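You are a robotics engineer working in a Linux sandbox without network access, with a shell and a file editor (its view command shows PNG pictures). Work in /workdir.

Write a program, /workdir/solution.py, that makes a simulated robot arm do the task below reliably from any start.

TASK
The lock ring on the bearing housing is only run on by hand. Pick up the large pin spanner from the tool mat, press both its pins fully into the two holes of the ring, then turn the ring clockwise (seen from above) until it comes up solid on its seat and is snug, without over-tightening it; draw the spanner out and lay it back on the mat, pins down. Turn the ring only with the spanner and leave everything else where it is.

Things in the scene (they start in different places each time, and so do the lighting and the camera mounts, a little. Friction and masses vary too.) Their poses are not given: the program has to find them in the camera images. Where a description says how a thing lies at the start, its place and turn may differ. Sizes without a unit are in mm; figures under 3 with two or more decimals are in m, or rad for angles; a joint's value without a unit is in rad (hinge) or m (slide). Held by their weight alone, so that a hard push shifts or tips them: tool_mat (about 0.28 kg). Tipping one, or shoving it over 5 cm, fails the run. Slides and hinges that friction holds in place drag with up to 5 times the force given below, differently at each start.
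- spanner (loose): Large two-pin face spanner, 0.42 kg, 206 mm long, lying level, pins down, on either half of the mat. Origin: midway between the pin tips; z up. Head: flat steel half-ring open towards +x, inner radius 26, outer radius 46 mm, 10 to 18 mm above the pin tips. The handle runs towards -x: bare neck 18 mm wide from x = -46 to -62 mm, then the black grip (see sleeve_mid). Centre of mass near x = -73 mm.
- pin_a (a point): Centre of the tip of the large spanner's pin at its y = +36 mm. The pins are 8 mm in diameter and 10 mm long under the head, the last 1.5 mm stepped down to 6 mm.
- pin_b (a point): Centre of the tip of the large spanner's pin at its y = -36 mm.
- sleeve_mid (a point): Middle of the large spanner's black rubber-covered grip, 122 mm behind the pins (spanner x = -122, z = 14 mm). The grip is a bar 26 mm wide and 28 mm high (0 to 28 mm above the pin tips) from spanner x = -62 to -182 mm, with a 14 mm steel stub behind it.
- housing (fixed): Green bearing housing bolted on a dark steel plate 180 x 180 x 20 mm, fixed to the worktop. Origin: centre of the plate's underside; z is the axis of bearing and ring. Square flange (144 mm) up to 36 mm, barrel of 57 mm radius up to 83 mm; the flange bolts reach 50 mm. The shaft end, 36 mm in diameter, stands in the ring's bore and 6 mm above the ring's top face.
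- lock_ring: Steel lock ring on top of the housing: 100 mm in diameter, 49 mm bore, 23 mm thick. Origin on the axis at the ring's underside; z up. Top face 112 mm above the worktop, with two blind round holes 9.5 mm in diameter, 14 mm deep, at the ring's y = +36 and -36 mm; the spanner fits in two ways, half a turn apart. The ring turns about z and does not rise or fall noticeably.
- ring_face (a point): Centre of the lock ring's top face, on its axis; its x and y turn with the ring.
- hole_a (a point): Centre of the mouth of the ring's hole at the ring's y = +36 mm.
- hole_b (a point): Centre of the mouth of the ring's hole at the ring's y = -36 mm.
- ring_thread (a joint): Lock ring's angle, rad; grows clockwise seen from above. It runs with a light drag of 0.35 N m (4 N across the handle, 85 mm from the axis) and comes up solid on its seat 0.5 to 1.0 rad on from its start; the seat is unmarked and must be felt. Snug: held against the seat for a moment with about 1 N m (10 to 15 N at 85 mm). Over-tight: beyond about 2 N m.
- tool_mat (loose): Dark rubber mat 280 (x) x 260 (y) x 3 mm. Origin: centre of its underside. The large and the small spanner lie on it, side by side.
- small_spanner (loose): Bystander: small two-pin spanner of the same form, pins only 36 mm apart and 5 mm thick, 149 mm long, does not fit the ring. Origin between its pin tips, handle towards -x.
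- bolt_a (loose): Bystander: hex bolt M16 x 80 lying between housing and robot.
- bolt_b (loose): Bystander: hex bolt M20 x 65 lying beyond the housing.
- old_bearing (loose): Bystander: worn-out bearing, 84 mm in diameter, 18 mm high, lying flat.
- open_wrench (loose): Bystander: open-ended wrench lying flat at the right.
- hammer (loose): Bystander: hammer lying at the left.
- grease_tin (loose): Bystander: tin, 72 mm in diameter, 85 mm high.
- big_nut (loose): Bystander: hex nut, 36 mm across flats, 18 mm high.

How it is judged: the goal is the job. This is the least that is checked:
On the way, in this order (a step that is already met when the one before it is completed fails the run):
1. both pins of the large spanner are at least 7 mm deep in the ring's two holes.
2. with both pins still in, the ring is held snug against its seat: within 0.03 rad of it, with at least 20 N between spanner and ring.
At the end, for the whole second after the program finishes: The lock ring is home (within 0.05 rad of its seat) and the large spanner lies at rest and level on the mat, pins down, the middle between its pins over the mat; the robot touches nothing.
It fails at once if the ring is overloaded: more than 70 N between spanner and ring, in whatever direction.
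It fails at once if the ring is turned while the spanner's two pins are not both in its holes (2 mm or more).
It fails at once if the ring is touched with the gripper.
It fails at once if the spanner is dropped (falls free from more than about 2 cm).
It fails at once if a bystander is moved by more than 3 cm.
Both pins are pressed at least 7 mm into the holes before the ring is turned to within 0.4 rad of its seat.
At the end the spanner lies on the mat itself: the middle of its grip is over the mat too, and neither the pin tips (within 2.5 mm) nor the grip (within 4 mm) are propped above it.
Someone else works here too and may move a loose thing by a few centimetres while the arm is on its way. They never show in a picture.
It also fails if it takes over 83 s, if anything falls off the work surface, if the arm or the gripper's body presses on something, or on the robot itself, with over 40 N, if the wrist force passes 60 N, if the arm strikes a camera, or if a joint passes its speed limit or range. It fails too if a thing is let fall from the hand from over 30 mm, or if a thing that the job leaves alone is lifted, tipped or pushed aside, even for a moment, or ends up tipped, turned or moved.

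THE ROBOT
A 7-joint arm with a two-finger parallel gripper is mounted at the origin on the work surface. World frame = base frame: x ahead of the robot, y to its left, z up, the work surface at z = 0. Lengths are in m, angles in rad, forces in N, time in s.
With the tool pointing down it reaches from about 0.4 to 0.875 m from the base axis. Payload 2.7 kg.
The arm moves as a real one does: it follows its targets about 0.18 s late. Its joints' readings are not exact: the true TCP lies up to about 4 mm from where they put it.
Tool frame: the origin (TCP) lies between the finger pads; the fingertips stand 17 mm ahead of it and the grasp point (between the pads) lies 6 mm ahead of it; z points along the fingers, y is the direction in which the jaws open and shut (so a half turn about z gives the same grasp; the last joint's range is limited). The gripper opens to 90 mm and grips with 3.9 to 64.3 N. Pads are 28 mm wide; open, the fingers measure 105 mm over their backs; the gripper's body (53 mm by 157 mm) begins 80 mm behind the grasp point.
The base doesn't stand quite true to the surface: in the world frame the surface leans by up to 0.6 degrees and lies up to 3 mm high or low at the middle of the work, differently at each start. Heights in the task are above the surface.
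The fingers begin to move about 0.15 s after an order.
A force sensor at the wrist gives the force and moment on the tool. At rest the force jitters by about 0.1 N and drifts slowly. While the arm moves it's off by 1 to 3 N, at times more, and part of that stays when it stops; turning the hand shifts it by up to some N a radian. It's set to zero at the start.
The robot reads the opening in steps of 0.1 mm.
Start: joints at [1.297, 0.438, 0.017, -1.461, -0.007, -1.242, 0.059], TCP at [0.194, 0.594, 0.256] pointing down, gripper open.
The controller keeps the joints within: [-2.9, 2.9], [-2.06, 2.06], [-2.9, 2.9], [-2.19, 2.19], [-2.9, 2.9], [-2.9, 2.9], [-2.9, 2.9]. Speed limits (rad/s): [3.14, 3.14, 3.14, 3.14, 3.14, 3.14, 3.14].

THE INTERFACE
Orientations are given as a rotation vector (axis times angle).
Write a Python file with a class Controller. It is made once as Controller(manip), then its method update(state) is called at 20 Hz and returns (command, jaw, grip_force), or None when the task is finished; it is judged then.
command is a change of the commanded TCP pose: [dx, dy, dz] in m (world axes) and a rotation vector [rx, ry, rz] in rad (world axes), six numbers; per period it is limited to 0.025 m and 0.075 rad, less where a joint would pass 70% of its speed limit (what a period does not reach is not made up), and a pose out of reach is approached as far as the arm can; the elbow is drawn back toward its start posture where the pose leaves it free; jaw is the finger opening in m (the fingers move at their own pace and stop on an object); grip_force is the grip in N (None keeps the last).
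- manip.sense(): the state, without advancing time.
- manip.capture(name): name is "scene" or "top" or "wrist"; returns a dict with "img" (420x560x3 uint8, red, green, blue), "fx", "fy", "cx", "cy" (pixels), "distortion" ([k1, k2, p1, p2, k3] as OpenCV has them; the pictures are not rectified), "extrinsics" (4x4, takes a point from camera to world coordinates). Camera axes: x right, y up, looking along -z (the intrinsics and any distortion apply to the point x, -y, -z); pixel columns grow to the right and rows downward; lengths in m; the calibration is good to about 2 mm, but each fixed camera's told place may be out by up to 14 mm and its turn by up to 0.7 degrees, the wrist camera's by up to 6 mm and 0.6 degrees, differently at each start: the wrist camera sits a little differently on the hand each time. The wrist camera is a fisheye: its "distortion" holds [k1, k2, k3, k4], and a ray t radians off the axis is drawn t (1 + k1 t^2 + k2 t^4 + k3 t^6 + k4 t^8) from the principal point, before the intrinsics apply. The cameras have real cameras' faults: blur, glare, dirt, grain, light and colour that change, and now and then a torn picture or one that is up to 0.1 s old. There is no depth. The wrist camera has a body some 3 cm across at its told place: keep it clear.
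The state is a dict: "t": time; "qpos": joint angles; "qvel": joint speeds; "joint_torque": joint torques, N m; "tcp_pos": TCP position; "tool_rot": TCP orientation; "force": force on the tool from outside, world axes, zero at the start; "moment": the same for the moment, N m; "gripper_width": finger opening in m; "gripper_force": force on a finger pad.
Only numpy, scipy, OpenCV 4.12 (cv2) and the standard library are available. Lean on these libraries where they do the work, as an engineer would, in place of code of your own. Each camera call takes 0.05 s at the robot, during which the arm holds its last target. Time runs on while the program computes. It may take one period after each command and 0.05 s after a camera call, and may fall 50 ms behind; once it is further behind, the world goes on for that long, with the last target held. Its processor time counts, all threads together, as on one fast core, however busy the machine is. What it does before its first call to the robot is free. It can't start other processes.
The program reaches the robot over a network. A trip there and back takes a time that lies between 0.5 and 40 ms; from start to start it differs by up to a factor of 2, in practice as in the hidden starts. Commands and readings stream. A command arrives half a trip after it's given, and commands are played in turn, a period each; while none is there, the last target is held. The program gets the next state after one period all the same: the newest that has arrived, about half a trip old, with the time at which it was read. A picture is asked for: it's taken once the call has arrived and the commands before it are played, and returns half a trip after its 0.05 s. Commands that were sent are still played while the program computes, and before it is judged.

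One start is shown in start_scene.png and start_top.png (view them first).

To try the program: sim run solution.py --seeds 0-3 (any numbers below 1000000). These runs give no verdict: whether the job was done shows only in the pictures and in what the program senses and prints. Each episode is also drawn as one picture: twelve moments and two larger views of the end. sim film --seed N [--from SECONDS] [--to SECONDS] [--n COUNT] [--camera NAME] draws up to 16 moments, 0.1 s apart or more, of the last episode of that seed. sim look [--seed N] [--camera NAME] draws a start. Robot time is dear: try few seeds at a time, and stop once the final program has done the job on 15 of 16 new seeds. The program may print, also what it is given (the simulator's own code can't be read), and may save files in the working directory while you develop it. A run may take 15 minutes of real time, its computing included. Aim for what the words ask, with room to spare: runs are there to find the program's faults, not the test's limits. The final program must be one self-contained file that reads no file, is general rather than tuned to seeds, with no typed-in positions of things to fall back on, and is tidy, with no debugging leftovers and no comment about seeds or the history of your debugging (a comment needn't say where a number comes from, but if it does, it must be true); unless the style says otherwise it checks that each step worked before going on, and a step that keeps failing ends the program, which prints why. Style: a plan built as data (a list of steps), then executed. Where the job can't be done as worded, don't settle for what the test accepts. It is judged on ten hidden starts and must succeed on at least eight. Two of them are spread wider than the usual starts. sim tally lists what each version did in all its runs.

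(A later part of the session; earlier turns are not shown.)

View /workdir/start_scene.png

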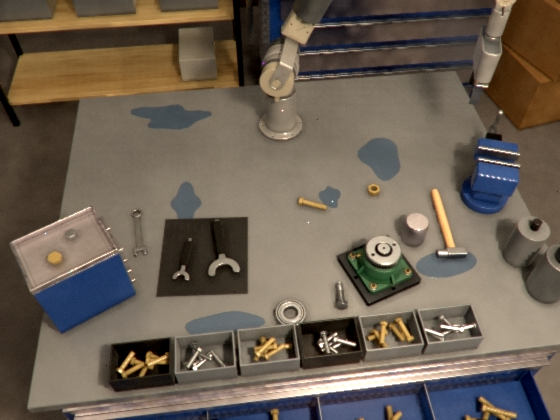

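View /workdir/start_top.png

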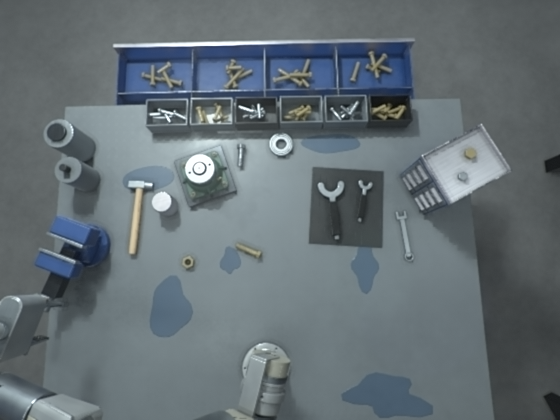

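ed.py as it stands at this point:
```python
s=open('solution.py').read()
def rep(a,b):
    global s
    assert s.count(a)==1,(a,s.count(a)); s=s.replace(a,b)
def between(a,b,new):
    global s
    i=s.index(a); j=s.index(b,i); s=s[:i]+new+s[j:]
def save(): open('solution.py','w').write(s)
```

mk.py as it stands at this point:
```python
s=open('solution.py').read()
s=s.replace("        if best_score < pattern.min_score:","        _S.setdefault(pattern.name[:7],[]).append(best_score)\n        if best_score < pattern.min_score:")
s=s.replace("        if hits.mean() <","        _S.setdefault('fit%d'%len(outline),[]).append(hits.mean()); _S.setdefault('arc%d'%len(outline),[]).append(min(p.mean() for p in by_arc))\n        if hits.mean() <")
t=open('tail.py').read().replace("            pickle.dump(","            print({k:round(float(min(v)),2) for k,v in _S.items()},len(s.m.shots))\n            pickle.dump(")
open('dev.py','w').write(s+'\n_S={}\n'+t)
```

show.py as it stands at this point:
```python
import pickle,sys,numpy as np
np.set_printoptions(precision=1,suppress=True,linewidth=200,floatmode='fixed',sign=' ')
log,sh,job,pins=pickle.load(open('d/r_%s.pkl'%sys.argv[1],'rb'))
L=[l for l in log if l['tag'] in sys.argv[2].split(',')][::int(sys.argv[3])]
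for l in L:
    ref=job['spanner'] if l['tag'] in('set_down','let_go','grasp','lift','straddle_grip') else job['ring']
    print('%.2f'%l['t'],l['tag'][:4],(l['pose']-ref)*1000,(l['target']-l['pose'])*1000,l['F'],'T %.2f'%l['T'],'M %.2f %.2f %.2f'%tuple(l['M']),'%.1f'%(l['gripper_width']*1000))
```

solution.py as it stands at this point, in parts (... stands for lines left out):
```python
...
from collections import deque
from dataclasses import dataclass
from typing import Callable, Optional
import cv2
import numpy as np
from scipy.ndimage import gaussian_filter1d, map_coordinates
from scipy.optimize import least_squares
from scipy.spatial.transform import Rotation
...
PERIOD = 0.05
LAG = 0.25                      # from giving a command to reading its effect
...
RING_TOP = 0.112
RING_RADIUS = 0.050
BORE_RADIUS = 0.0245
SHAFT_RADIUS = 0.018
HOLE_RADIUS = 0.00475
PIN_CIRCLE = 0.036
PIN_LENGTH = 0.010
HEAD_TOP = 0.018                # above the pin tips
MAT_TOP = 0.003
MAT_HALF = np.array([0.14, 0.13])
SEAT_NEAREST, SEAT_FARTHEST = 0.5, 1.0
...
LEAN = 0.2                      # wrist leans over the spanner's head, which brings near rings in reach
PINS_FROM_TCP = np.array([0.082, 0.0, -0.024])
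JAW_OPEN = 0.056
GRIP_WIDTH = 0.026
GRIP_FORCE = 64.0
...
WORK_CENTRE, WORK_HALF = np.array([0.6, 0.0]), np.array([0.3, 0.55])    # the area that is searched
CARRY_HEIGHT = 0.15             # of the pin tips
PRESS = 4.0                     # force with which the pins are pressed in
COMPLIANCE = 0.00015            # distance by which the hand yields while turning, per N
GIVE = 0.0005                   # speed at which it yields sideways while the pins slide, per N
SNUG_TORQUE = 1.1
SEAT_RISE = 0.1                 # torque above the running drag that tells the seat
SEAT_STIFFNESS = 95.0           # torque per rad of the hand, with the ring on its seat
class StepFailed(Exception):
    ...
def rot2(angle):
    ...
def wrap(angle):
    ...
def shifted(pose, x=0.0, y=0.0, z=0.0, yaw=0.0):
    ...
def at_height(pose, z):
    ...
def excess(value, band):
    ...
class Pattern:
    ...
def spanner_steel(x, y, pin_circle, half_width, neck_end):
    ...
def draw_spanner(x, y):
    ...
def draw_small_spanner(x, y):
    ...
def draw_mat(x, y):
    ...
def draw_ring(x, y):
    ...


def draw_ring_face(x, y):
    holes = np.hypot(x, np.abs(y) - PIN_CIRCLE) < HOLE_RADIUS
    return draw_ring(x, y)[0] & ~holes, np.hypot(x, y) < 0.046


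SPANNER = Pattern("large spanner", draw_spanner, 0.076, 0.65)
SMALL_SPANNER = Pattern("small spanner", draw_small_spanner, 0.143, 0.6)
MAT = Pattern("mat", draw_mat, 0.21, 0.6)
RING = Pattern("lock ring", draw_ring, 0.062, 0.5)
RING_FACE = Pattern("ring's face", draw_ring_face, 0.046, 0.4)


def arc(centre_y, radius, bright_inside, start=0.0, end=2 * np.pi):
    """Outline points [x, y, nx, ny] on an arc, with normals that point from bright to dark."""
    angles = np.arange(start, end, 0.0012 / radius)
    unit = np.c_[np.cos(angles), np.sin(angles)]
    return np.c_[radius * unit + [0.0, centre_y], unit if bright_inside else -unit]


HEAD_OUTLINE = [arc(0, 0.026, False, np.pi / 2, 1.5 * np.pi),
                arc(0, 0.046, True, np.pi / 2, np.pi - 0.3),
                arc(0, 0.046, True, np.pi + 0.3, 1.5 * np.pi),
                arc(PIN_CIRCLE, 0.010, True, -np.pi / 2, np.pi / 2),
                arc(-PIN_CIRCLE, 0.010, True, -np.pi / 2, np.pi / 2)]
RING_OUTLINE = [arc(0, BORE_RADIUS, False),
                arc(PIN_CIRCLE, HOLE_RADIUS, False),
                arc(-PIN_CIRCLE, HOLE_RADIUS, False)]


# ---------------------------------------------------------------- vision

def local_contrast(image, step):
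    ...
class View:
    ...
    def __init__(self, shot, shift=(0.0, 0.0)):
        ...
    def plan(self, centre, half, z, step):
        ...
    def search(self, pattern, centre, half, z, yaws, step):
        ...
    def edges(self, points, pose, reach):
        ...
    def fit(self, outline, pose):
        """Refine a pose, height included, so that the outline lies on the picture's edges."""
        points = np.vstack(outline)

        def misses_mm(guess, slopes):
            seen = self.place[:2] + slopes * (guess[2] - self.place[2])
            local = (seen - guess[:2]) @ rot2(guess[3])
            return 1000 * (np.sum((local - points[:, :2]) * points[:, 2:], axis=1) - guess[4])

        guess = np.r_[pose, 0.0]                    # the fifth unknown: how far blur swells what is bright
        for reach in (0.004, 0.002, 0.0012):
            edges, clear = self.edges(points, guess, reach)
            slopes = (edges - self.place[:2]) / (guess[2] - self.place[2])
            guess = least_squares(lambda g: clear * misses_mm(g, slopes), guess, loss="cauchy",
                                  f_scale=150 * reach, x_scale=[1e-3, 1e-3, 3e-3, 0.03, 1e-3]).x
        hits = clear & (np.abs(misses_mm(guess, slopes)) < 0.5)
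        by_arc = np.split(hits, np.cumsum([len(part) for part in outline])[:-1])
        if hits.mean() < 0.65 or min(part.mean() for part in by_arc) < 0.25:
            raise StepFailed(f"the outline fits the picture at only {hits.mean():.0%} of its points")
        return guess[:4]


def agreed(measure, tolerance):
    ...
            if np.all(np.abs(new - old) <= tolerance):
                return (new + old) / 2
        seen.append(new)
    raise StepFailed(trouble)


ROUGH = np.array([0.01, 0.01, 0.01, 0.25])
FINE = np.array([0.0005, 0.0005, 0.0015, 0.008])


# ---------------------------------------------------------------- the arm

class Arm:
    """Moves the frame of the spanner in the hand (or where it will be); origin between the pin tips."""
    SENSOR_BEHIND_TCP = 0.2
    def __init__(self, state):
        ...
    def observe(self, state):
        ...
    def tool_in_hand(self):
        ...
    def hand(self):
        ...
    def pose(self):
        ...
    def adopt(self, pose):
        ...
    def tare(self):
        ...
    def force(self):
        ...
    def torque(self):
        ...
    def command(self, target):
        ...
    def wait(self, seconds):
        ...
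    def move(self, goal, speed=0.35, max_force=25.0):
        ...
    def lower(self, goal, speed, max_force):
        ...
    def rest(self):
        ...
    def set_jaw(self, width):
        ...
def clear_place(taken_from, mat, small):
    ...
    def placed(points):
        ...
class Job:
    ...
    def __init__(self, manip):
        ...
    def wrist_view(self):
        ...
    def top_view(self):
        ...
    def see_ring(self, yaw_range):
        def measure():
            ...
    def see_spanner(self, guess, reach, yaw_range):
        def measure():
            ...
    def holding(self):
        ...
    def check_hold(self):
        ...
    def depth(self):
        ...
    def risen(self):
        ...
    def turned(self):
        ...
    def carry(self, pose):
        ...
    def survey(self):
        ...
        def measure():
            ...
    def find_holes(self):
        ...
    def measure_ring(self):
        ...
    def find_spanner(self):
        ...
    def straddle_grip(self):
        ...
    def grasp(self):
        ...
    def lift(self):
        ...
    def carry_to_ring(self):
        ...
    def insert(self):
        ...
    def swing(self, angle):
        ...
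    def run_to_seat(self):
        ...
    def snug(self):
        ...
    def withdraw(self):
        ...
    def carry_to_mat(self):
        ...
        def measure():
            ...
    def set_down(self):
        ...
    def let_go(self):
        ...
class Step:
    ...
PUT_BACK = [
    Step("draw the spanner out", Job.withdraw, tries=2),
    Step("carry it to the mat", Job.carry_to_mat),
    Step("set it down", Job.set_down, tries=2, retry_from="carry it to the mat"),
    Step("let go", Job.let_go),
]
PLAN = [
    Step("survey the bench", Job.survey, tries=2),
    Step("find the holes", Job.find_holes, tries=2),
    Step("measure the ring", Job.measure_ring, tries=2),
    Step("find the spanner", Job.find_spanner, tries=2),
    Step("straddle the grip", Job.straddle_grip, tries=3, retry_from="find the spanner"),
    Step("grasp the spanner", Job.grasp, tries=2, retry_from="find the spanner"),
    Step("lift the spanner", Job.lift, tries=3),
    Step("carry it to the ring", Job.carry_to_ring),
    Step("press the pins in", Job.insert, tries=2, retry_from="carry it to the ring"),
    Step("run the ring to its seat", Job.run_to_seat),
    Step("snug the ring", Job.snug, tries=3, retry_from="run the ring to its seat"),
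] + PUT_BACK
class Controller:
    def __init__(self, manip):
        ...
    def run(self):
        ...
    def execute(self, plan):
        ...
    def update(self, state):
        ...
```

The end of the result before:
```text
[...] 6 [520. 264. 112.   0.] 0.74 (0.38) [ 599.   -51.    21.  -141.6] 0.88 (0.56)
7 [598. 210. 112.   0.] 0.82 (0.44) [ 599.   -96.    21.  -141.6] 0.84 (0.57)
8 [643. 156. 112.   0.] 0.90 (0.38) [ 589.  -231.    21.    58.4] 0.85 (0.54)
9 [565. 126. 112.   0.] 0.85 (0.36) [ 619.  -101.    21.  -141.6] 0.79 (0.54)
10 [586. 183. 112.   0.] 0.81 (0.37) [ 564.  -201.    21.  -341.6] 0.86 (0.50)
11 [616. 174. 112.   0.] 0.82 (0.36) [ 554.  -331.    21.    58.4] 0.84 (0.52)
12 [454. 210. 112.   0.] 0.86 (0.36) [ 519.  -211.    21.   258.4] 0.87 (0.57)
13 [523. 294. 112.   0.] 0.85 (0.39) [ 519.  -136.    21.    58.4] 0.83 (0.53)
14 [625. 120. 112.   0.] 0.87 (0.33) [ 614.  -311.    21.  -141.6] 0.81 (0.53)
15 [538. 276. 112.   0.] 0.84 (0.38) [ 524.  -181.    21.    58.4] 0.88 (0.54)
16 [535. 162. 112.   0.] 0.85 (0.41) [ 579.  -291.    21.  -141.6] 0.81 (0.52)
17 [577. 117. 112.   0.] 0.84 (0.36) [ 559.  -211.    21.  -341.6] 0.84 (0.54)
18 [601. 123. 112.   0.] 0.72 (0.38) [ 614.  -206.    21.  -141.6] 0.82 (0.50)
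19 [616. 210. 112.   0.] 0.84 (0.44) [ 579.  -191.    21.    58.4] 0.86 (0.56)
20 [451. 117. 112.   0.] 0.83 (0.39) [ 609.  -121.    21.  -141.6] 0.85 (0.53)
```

```bash
cd /workdir; cat > e4.py <<'E'
from ed import *
between("HEAD_OUTLINE = ","RING_OUTLINE = ",'''# An outline is a list of parts, each of which must be seen.
HEAD_OUTLINE = [np.vstack([arc(0, 0.026, False, np.pi / 2, 1.5 * np.pi),
                           arc(0, 0.046, True, np.pi / 2, np.pi - 0.3),
                           arc(0, 0.046, True, np.pi + 0.3, 1.5 * np.pi),
                           arc(PIN_CIRCLE, 0.010, True, -np.pi / 2, np.pi / 2),
                           arc(-PIN_CIRCLE, 0.010, True, -np.pi / 2, np.pi / 2)])]
''')
rep("        hits = clear & (np.abs(misses_mm(guess, slopes)) < 0.5)\n","""        pixel_mm = 1000 * (self.place[2] - guess[2]) / self.intrinsics[0, 0]
        hits = clear & (np.abs(misses_mm(guess, slopes)) < 1.3 * pixel_mm)
""")
import ed; ed.s=ed.s.replace('by_arc','by_part')
rep("0.076, 0.65)","0.076, 0.6)")
rep("0.143, 0.6)","0.143, 0.5)")
rep("[0.0005, 0.0005, 0.0015, 0.008]","[0.0006, 0.0006, 0.002, 0.01]")
save()
E
python3 e4.py; sed -i 's/by_arc/by_part/' mk.py; python3 mk.py; sim run dev.py --seeds 5,8,9,10,11 | grep -v "drawn"
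```

```text
seed 5: ran (66.67 s, 1.38 s of it while the program computed)
  peaks (forces smoothed over 0.04 s; joint_speed as a share of its limit): {'wrist_N': 11.06, 'joint_speed': 0.36}
  printed:
    11.9 measure_ring ring [517.6 237.9 107.8 271.2] shift [-4.5  2.8] top [-2.4 -2.1]
    15.7 find_spanner sp [ 598.   -76.1   -5.6 -155.7]
    20.9 straddle_grip sp [ 598.6  -75.6   -4.9 -155.4]
    23.0 lift pins [ 82.4   0.3 -27.1] twist -0.6
    30.9 insert off [  0.2   0.1 -11.    0.2] F [-0.   0.3  8.3]
    53.7 run_to_seat turned 1.006 drag 1.01 T 1.25 F [ 1.4 -3.8  1.7] depth 10.6
    54.3 snug turned 1.005 drag 1.01 T 1.40 F [ 0.6 -8.2  4.4] depth 10.8
    58.8 carry_to_mat sp [ 598.6  -80.7   -4.6 -156.4]
    62.5 set_down off [ 0.  -0.1 -0.   0.4]
    65.1 let_go 
    The ring is snug and the spanner is back on the mat.
    id 65126 Tmax 1.45 Fmax 13.3 rise 1.1 {'straddle_grip': 2.4, 'grasp': 2.1, 'insert': 9.9, 'withdraw': 13.5, 'let_go': 11.2}
    {'lock ri': 0.74, 'large s': 0.79, "ring's ": 0.84, 'fit3': 0.82, 'arc3': 0.74, 'fit1': 0.99, 'arc1': 0.99, 'mat': 0.85, 'small s': 0.85} 20
seed 8: ran (50.78 s, 1.24 s of it while the program computed)
  peaks (forces smoothed over 0.04 s; joint_speed as a share of its limit): {'wrist_N': 8.37, 'joint_speed': 0.31}
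  printed:
    11.8 measure_ring ring [563.4  98.5 110.2 213.9] shift [ 0.6 -0.5] top [-4.6  5.5]
    15.3 find_spanner sp [ 623.7 -131.     0.3 -216.1]
    20.3 straddle_grip sp [ 624.7 -130.1    0.7 -216.5]
    22.6 lift pins [ 82.4  -0.1 -25.7] twist -3.7
    30.4 insert off [  0.2  -0.1 -10.6   0.2] F [-0.9  0.3  9.6]
    38.6 run_to_seat turned 0.601 drag 1.01 T 1.27 F [ 1.2 -3.6 -0.3] depth 10.0
    39.2 snug turned 0.600 drag 1.01 T 1.32 F [-2.5 -6.7  2.1] depth 10.3
    43.3 carry_to_mat sp [ 624.6 -130.4    0.7 -218. ]
    47.0 set_down off [0.  0.1 0.  0. ]
    49.3 let_go 
    The ring is snug and the spanner is back on the mat.
    id 28592 Tmax 1.41 Fmax 10.9 rise 0.7 {'straddle_grip': 2.1, 'grasp': 1.4, 'insert': 10.9, 'withdraw': 7.7, 'let_go': 9.3}
    {'lock ri': 0.87, 'large s': 0.84, "ring's ": 0.89, 'fit3': 0.99, 'arc3': 0.99, 'fit1': 1.0, 'arc1': 1.0, 'mat': 0.89, 'small s': 0.68} 20
seed 9: ran (53.33 s, 1.07 s of it while the program computed)
  peaks (forces smoothed over 0.04 s; joint_speed as a share of its limit): {'wrist_N': 12.12, 'joint_speed': 0.3}
  printed:
    11.4 measure_ring ring [596.4 162.3 108.9 288.8] shift [-1.6  3.4] top [-16.6  -5.7]
    15.3 find_spanner sp [ 571.6 -224.7    1.  -288.4]
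    19.8 straddle_grip sp [ 571.3 -223.7    1.3 -288.4]
    21.9 lift pins [ 82.    0.1 -25.3] twist 0.8
    29.8 insert off [  0.3  -0.  -10.1   0.1] F [-0.6  0.1  8.5]
    40.4 run_to_seat turned 0.677 drag 0.96 T 1.25 F [ 0.  -3.7 -0.8] depth 9.6
    41.0 snug turned 0.675 drag 0.96 T 1.29 F [-3.5 -7.5  1.4] depth 9.9
    45.7 carry_to_mat sp [ 571.4 -223.8    1.4 -287.2]
    49.6 set_down off [-0.   0.1  0.   0. ]
    51.9 let_go 
    The ring is snug and the spanner is back on the mat.
    id 10028 Tmax 1.41 Fmax 9.9 rise 1.0 {'straddle_grip': 2.0, 'grasp': 1.6, 'insert': 9.5, 'withdraw': 11.9, 'let_go': 11.1}
    {'lock ri': 0.78, 'large s': 0.81, "ring's ": 0.86, 'fit3': 1.0, 'arc3': 1.0, 'fit1': 1.0, 'arc1': 1.0, 'mat': 0.88, 'small s': 0.69} 20
seed 10: ran (60.62 s, 1.14 s of it while the program computed)
  peaks (forces smoothed over 0.04 s; joint_speed as a share of its limit): {'wrist_N': 12.08, 'joint_speed': 0.35}
  printed:
    12.5 measure_ring ring [592.4 148.  108.7 -46.2] shift [ 3.2 -3.4] top [ 0.4 -5. ]
    16.0 find_spanner sp [ 551.8 -363.4   -3.6    3.9]
    21.2 straddle_grip sp [ 552.3 -363.9   -2.8    4.5]
    23.4 lift pins [ 82.8   0.2 -26.2] twist 1.1
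    32.2 insert off [  0.3  -0.  -10.8   0.1] F [-1.1  0.4 10.1]
    47.3 run_to_seat turned 0.784 drag 1.01 T 1.22 F [2.8 6.  3.4] depth 10.4
    47.9 snug turned 0.786 drag 1.01 T 1.81 F [ 3.2 -1.4  5. ] depth 10.7
    53.2 carry_to_mat sp [ 552.8 -363.4   -2.7    5.3]
    56.8 set_down off [ 0.1  0.2  0.  -0.4]
    59.1 let_go 
    The ring is snug and the spanner is back on the mat.
    id 31185 Tmax 1.79 Fmax 15.8 rise 0.5 {'straddle_grip': 2.2, 'grasp': 1.9, 'insert': 10.6, 'withdraw': 6.3, 'let_go': 9.2}
    {'lock ri': 0.79, 'large s': 0.85, "ring's ": 0.87, 'fit3': 0.91, 'arc3': 0.87, 'fit1': 1.0, 'arc1': 1.0, 'mat': 0.88, 'small s': 0.8} 20
seed 11: ran (65.98 s, 1.23 s of it while the program computed)
  peaks (forces smoothed over 0.04 s; joint_speed as a share of its limit): {'wrist_N': 9.98, 'joint_speed': 0.48}
  printed:
    12.0 measure_ring ring [462.  207.8 104.5  47.5] shift [4.4 3.2] top [17.   0.8]
    16.2 find_spanner sp [ 530.3 -220.2   -4.3  184.2]
    20.8 straddle_grip sp [ 530.9 -218.7   -3.5  186.2]
    23.2 lift pins [ 82.5   0.1 -27.7] twist -0.5
    31.8 insert off [  0.2   0.  -10.9   0.1] F [-0.6  0.4  9.8]
    53.0 run_to_seat turned 0.961 drag 1.02 T 1.23 F [ 1.  -2.5 -0.6] depth 10.2
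    53.6 snug turned 0.960 drag 1.02 T 1.33 F [ 1.3 -6.8  1.1] depth 10.5
    58.5 carry_to_mat sp [ 535.9 -213.9   -3.6  184.7]
    62.1 set_down off [0.  0.1 0.  0. ]
    64.5 let_go 
    The ring is snug and the spanner is back on the mat.
    id 35429 Tmax 1.38 Fmax 9.8 rise 1.0 {'straddle_grip': 2.2, 'grasp': 5.0, 'insert': 11.3, 'withdraw': 10.6, 'let_go': 9.3}
    {'lock ri': 0.88, 'large s': 0.8, "ring's ": 0.82, 'fit3': 0.98, 'arc3': 0.98, 'fit1': 0.93, 'arc1': 0.93, 'mat': 0.79, 'small s': 0.84} 20
5 run
```

```bash
cd /workdir; python3 show.py 31185 run_to_seat 6 | tail -14; python3 show.py 31185 run_to_seat 1 | tail -4;python3 show.py 31185 snug,withdraw 1 | head -30; python3 show.py 65126 snug,withdraw 2 | head -14
```

View /workdir/pics/film_17_10.png

```text
43.26 run_ [   0.1   -0.6  -10.7 -672.3] [  0.8   0.9   1.3 -16.0] [ 3.1  5.4  9.7] T 1.01 M 0.89 -0.52 1.24 25.6
43.56 run_ [   0.1   -0.6  -10.7 -680.6] [  0.8   0.9   1.1 -16.1] [ 2.8  5.1  8.0] T 1.03 M 0.86 -0.53 1.25 25.6
43.86 run_ [   0.1   -0.7  -10.7 -689.0] [  0.8   0.9   1.1 -16.0] [ 3.2  5.7  9.2] T 1.01 M 0.91 -0.52 1.26 25.6
44.16 run_ [   0.1   -0.6  -10.6 -697.4] [  0.8   1.0   0.8 -16.0] [ 2.9  5.7  7.6] T 1.01 M 0.89 -0.55 1.25 25.6
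44.46 run_ [   0.1   -0.6  -10.6 -705.7] [  0.8   0.9   0.8 -16.1] [ 2.9  5.5  6.9] T 1.01 M 0.89 -0.55 1.24 25.6
44.76 run_ [   0.1   -0.6  -10.6 -714.0] [  0.8   1.0   0.6 -16.1] [ 2.9  5.9  7.0] T 1.00 M 0.92 -0.56 1.26 25.6
45.06 run_ [   0.1   -0.7  -10.5 -722.2] [  0.9   1.0   0.5 -16.4] [ 3.0  5.9  5.0] T 1.03 M 0.94 -0.61 1.29 25.6
45.36 run_ [   0.1   -0.6  -10.6 -730.7] [  0.9   1.0   0.4 -16.3] [ 2.8  6.2  6.3] T 1.00 M 0.93 -0.58 1.27 25.6
45.66 run_ [   0.1   -0.6  -10.5 -739.2] [  0.9   1.0   0.2 -16.2] [ 2.7  5.9  4.4] T 0.99 M 0.95 -0.58 1.24 25.6
45.96 run_ [   0.1   -0.7  -10.5 -747.4] [  0.9   1.0   0.1 -16.3] [ 2.7  6.2  5.2] T 1.01 M 0.98 -0.59 1.27 25.6
46.26 run_ [   0.1   -0.7  -10.4 -756.0] [  0.9   1.0  -0.1 -16.2] [ 2.8  5.9  3.6] T 0.99 M 0.97 -0.56 1.24 25.6
46.56 run_ [   0.1   -0.6  -10.4 -764.2] [  0.9   1.0  -0.1 -16.3] [ 2.7  6.4  4.3] T 1.01 M 1.00 -0.56 1.28 25.6
46.86 run_ [   0.1   -0.7  -10.3 -772.8] [  0.9   1.0  -0.4 -16.1] [ 2.7  6.2  2.7] T 0.98 M 1.01 -0.56 1.24 25.6
47.16 run_ [   0.1   -0.7  -10.4 -781.0] [  0.9   1.0  -0.4 -16.3] [ 2.7  6.6  3.1] T 1.00 M 1.04 -0.56 1.28 25.6
47.11 run_ [   0.1   -0.7  -10.3 -779.6] [  0.9   1.0  -0.5 -16.3] [ 2.8  6.4  3.0] T 1.00 M 1.03 -0.56 1.28 25.6
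47.16 run_ [   0.1   -0.7  -10.4 -781.0] [  0.9   1.0  -0.4 -16.3] [ 2.7  6.6  3.1] T 1.00 M 1.04 -0.56 1.28 25.6
47.21 run_ [   0.1   -0.7  -10.4 -782.3] [  0.9   1.0  -0.4 -16.4] [ 2.8  6.5  3.4] T 1.01 M 1.06 -0.55 1.28 25.6
47.26 run_ [   0.0   -0.7  -10.4 -783.3] [ 1.0  1.0 -0.4 -6.3] [ 2.6  6.2  3.4] T 1.11 M 1.00 -0.57 1.38 25.6
47.31 snug [  -0.0   -0.7  -10.4 -784.2] [ 1.0  1.1 -0.4 -5.5] [ 2.8  6.0  3.4] T 1.22 M 0.96 -0.58 1.48 25.6
47.36 snug [  -0.1   -0.8  -10.4 -785.1] [ 1.0  1.1 -0.4 -4.4] [ 2.8  5.8  3.4] T 1.31 M 0.93 -0.59 1.56 25.6
47.41 snug [  -0.1   -0.8  -10.4 -785.3] [ 1.0  1.1 -0.4 -4.0] [ 2.9  5.5  3.5] T 1.33 M 0.88 -0.62 1.57 25.6
47.46 snug [  -0.1   -0.8  -10.4 -785.3] [ 1.0  1.0 -0.4 -3.6] [ 2.7  4.8  3.9] T 1.38 M 0.75 -0.62 1.59 25.6
47.51 snug [  -0.1   -0.7  -10.4 -785.4] [ 1.0  1.0 -0.3 -3.0] [ 2.7  4.4  4.3] T 1.41 M 0.64 -0.59 1.60 25.6
47.56 snug [  -0.1   -0.7  -10.5 -785.4] [ 0.9  1.0 -0.2 -2.4] [ 2.6  4.0  4.6] T 1.44 M 0.52 -0.59 1.61 25.6
47.61 snug [  -0.0   -0.7  -10.5 -785.4] [ 0.9  0.9 -0.1 -1.5] [ 3.2  2.7  5.2] T 1.53 M 0.25 -0.71 1.64 25.6
47.66 snug [  -0.0   -0.7  -10.6 -785.5] [ 0.8  0.8  0.0 -0.2] [ 3.0  1.1  6.5] T 1.64 M -0.09 -0.69 1.68 25.6
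47.71 snug [  -0.0   -0.6  -10.7 -785.7] [ 0.7  0.7  0.2  1.5] [ 2.7 -0.6  7.8] T 1.76 M -0.45 -0.59 1.74 25.6
47.76 snug [  -0.0   -0.6  -10.7 -785.8] [ 0.6  0.6  0.4  3.3] [ 3.0 -0.8  7.1] T 1.77 M -0.48 -0.71 1.74 25.6
47.81 snug [  -0.0   -0.6  -10.7 -785.8] [ 0.6  0.5  0.4  5.0] [ 2.9 -1.1  5.6] T 1.78 M -0.50 -0.73 1.73 25.6
47.86 snug [  -0.0   -0.6  -10.7 -785.9] [ 0.5  0.5  0.4  6.7] [ 3.1 -1.2  5.2] T 1.79 M -0.49 -0.78 1.74 25.6
47.91 with [  -0.0   -0.6  -10.7 -785.9] [ 0.5  0.5  0.4  7.5] [ 3.2 -1.4  5.0] T 1.81 M -0.49 -0.82 1.75 25.6
47.96 with [  -0.0   -0.6  -10.7 -786.0] [ 0.5  0.4  0.4  9.6] [ 3.2 -1.4  4.8] T 1.80 M -0.49 -0.87 1.74 25.6
48.01 with [  -0.0   -0.5  -10.7 -785.5] [  0.5   0.4   0.4  12.4] [ 3.5 -1.6  4.9] T 1.75 M -0.50 -0.92 1.68 25.6
48.06 with [   0.0   -0.5  -10.7 -784.6] [  0.5   0.4   0.4  15.5] [ 3.7 -1.5  4.8] T 1.66 M -0.51 -0.96 1.59 25.6
48.11 with [   0.1   -0.5  -10.7 -783.7] [  0.4   0.3   0.4  19.1] [ 3.8 -1.2  4.8] T 1.55 M -0.51 -0.97 1.49 25.6
48.16 with [   0.1   -0.4  -10.7 -782.0] [  0.4   0.2   0.4  21.8] [ 3.2 -1.2  5.0] T 1.36 M -0.45 -0.87 1.31 25.6
48.21 with [   0.3   -0.3  -10.7 -779.8] [  0.2   0.1   0.4  23.7] [ 3.2 -1.1  5.0] T 1.14 M -0.43 -0.85 1.09 25.6
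48.26 with [   0.4   -0.2  -10.8 -777.3] [  0.1   0.1   0.4  24.4] [ 3.1 -0.6  5.3] T 0.86 M -0.41 -0.81 0.84 25.6
48.31 with [   0.5   -0.0  -10.8 -774.3] [-0.0 -0.1  0.4 23.4] [ 2.9 -0.6  5.3] T 0.58 M -0.37 -0.76 0.56 25.6
48.36 with [   0.6    0.1  -10.8 -770.9] [-0.1 -0.2  0.5 20.7] [ 2.5 -0.2  5.3] T 0.28 M -0.35 -0.71 0.27 25.6
48.41 with [   0.7    0.2  -10.8 -767.2] [-0.2 -0.3  0.5 17.1] [ 2.0 -0.4  5.7] T 0.07 M -0.35 -0.62 0.05 25.6
48.46 with [   0.7    0.3  -10.8 -763.0] [-0.2 -0.5  0.5 12.9] [ 1.3 -0.5  5.8] T 0.03 M -0.43 -0.50 0.01 25.6
48.51 with [   0.7    0.5  -10.8 -759.3] [-0.2 -0.6  0.5  9.2] [ 1.2 -0.9  5.7] T 0.02 M -0.49 -0.42 -0.02 25.6
48.56 with [   0.7    0.6  -10.8 -756.6] [-0.2 -0.7  0.5  6.4] [ 0.7 -1.2  5.9] T 0.02 M -0.54 -0.35 -0.03 25.6
48.61 with [   0.8    0.7  -10.8 -754.6] [-0.3 -0.8  1.3  4.6] [ 0.5 -1.5  5.7] T 0.02 M -0.57 -0.30 -0.04 25.6
48.66 with [   0.9    0.8  -10.6 -753.3] [-0.4 -0.9  1.8  3.2] [ 1.0 -1.4  3.9] T 0.02 M -0.47 -0.30 -0.04 25.6
48.71 with [   1.1    0.8  -10.3 -752.3] [-0.6 -1.0  2.3  2.3] [ 1.2 -1.3  1.9] T 0.04 M -0.38 -0.26 -0.02 25.6
48.76 with [   1.1    0.8  -10.1 -751.8] [-0.6 -1.0  2.8  1.8] [ 1.1 -1.3  0.4] T 0.03 M -0.33 -0.20 -0.02 25.6
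53.68 snug [   -0.0    -0.2   -10.6 -1005.7] [-0.1 -0.3 -0.9  3.8] [ 1.4 -3.8  1.7] T 1.25 M -0.92 -0.35 1.09 25.6
53.78 snug [   -0.1    -0.3   -10.6 -1006.7] [-0.1 -0.3 -0.8  5.5] [ 1.8 -4.2  1.8] T 1.38 M -0.98 -0.41 1.20 25.6
53.88 snug [   -0.1    -0.2   -10.6 -1006.8] [-0.1 -0.4 -0.6  6.6] [ 1.8 -5.4  2.3] T 1.45 M -1.21 -0.43 1.22 25.6
53.98 snug [   -0.0    -0.2   -10.7 -1005.9] [-0.3 -0.5 -0.5  6.8] [ 1.4 -6.4  2.9] T 1.42 M -1.42 -0.36 1.15 25.6
54.08 snug [    0.0    -0.1   -10.7 -1005.4] [-0.4 -0.6 -0.3  7.2] [ 1.1 -7.0  3.5] T 1.41 M -1.59 -0.30 1.11 25.6
54.18 snug [    0.0    -0.1   -10.8 -1004.9] [-0.5 -0.7 -0.2  7.7] [ 0.8 -7.7  3.9] T 1.40 M -1.74 -0.24 1.08 25.6
54.28 with [    0.1    -0.1   -10.8 -1004.5] [-0.5 -0.7 -0.1  8.3] [ 0.6 -8.2  4.4] T 1.40 M -1.88 -0.20 1.05 25.6
54.38 with [    0.1    -0.0   -10.8 -1004.1] [-0.5 -0.8 -0.0 12.4] [ 0.4 -8.8  4.8] T 1.40 M -2.00 -0.16 1.03 25.6
54.48 with [    0.1     0.0   -10.8 -1003.5] [-0.6 -0.8 -0.0 19.1] [ 0.2 -9.6  5.5] T 1.39 M -2.16 -0.12 0.98 25.6
54.58 with [    0.2     0.1   -10.9 -1001.9] [-0.7 -0.9  0.0 24.7] [ -0.2 -10.5   6.3] T 1.26 M -2.43 -0.00 0.81 25.6
54.68 with [   0.4    0.3  -10.9 -998.6] [-0.8 -1.1  0.1 26.0] [ -0.3 -10.7   7.1] T 0.94 M -2.46 0.02 0.48 25.6
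54.78 with [   0.5    0.5  -11.0 -994.6] [-1.0 -1.4  0.1 22.5] [ -0.3 -10.2   7.8] T 0.64 M -2.39 0.02 0.21 25.6
54.88 with [   0.7    0.8  -11.0 -991.2] [-1.2 -1.6  0.1 19.1] [-0.5 -9.8  8.1] T 0.45 M -2.35 0.01 0.03 25.6
54.98 with [   0.8    0.8  -11.0 -989.6] [-1.4 -1.8  0.9 17.9] [-0.5 -9.7  8.2] T 0.35 M -2.34 0.01 -0.06 25.6
```

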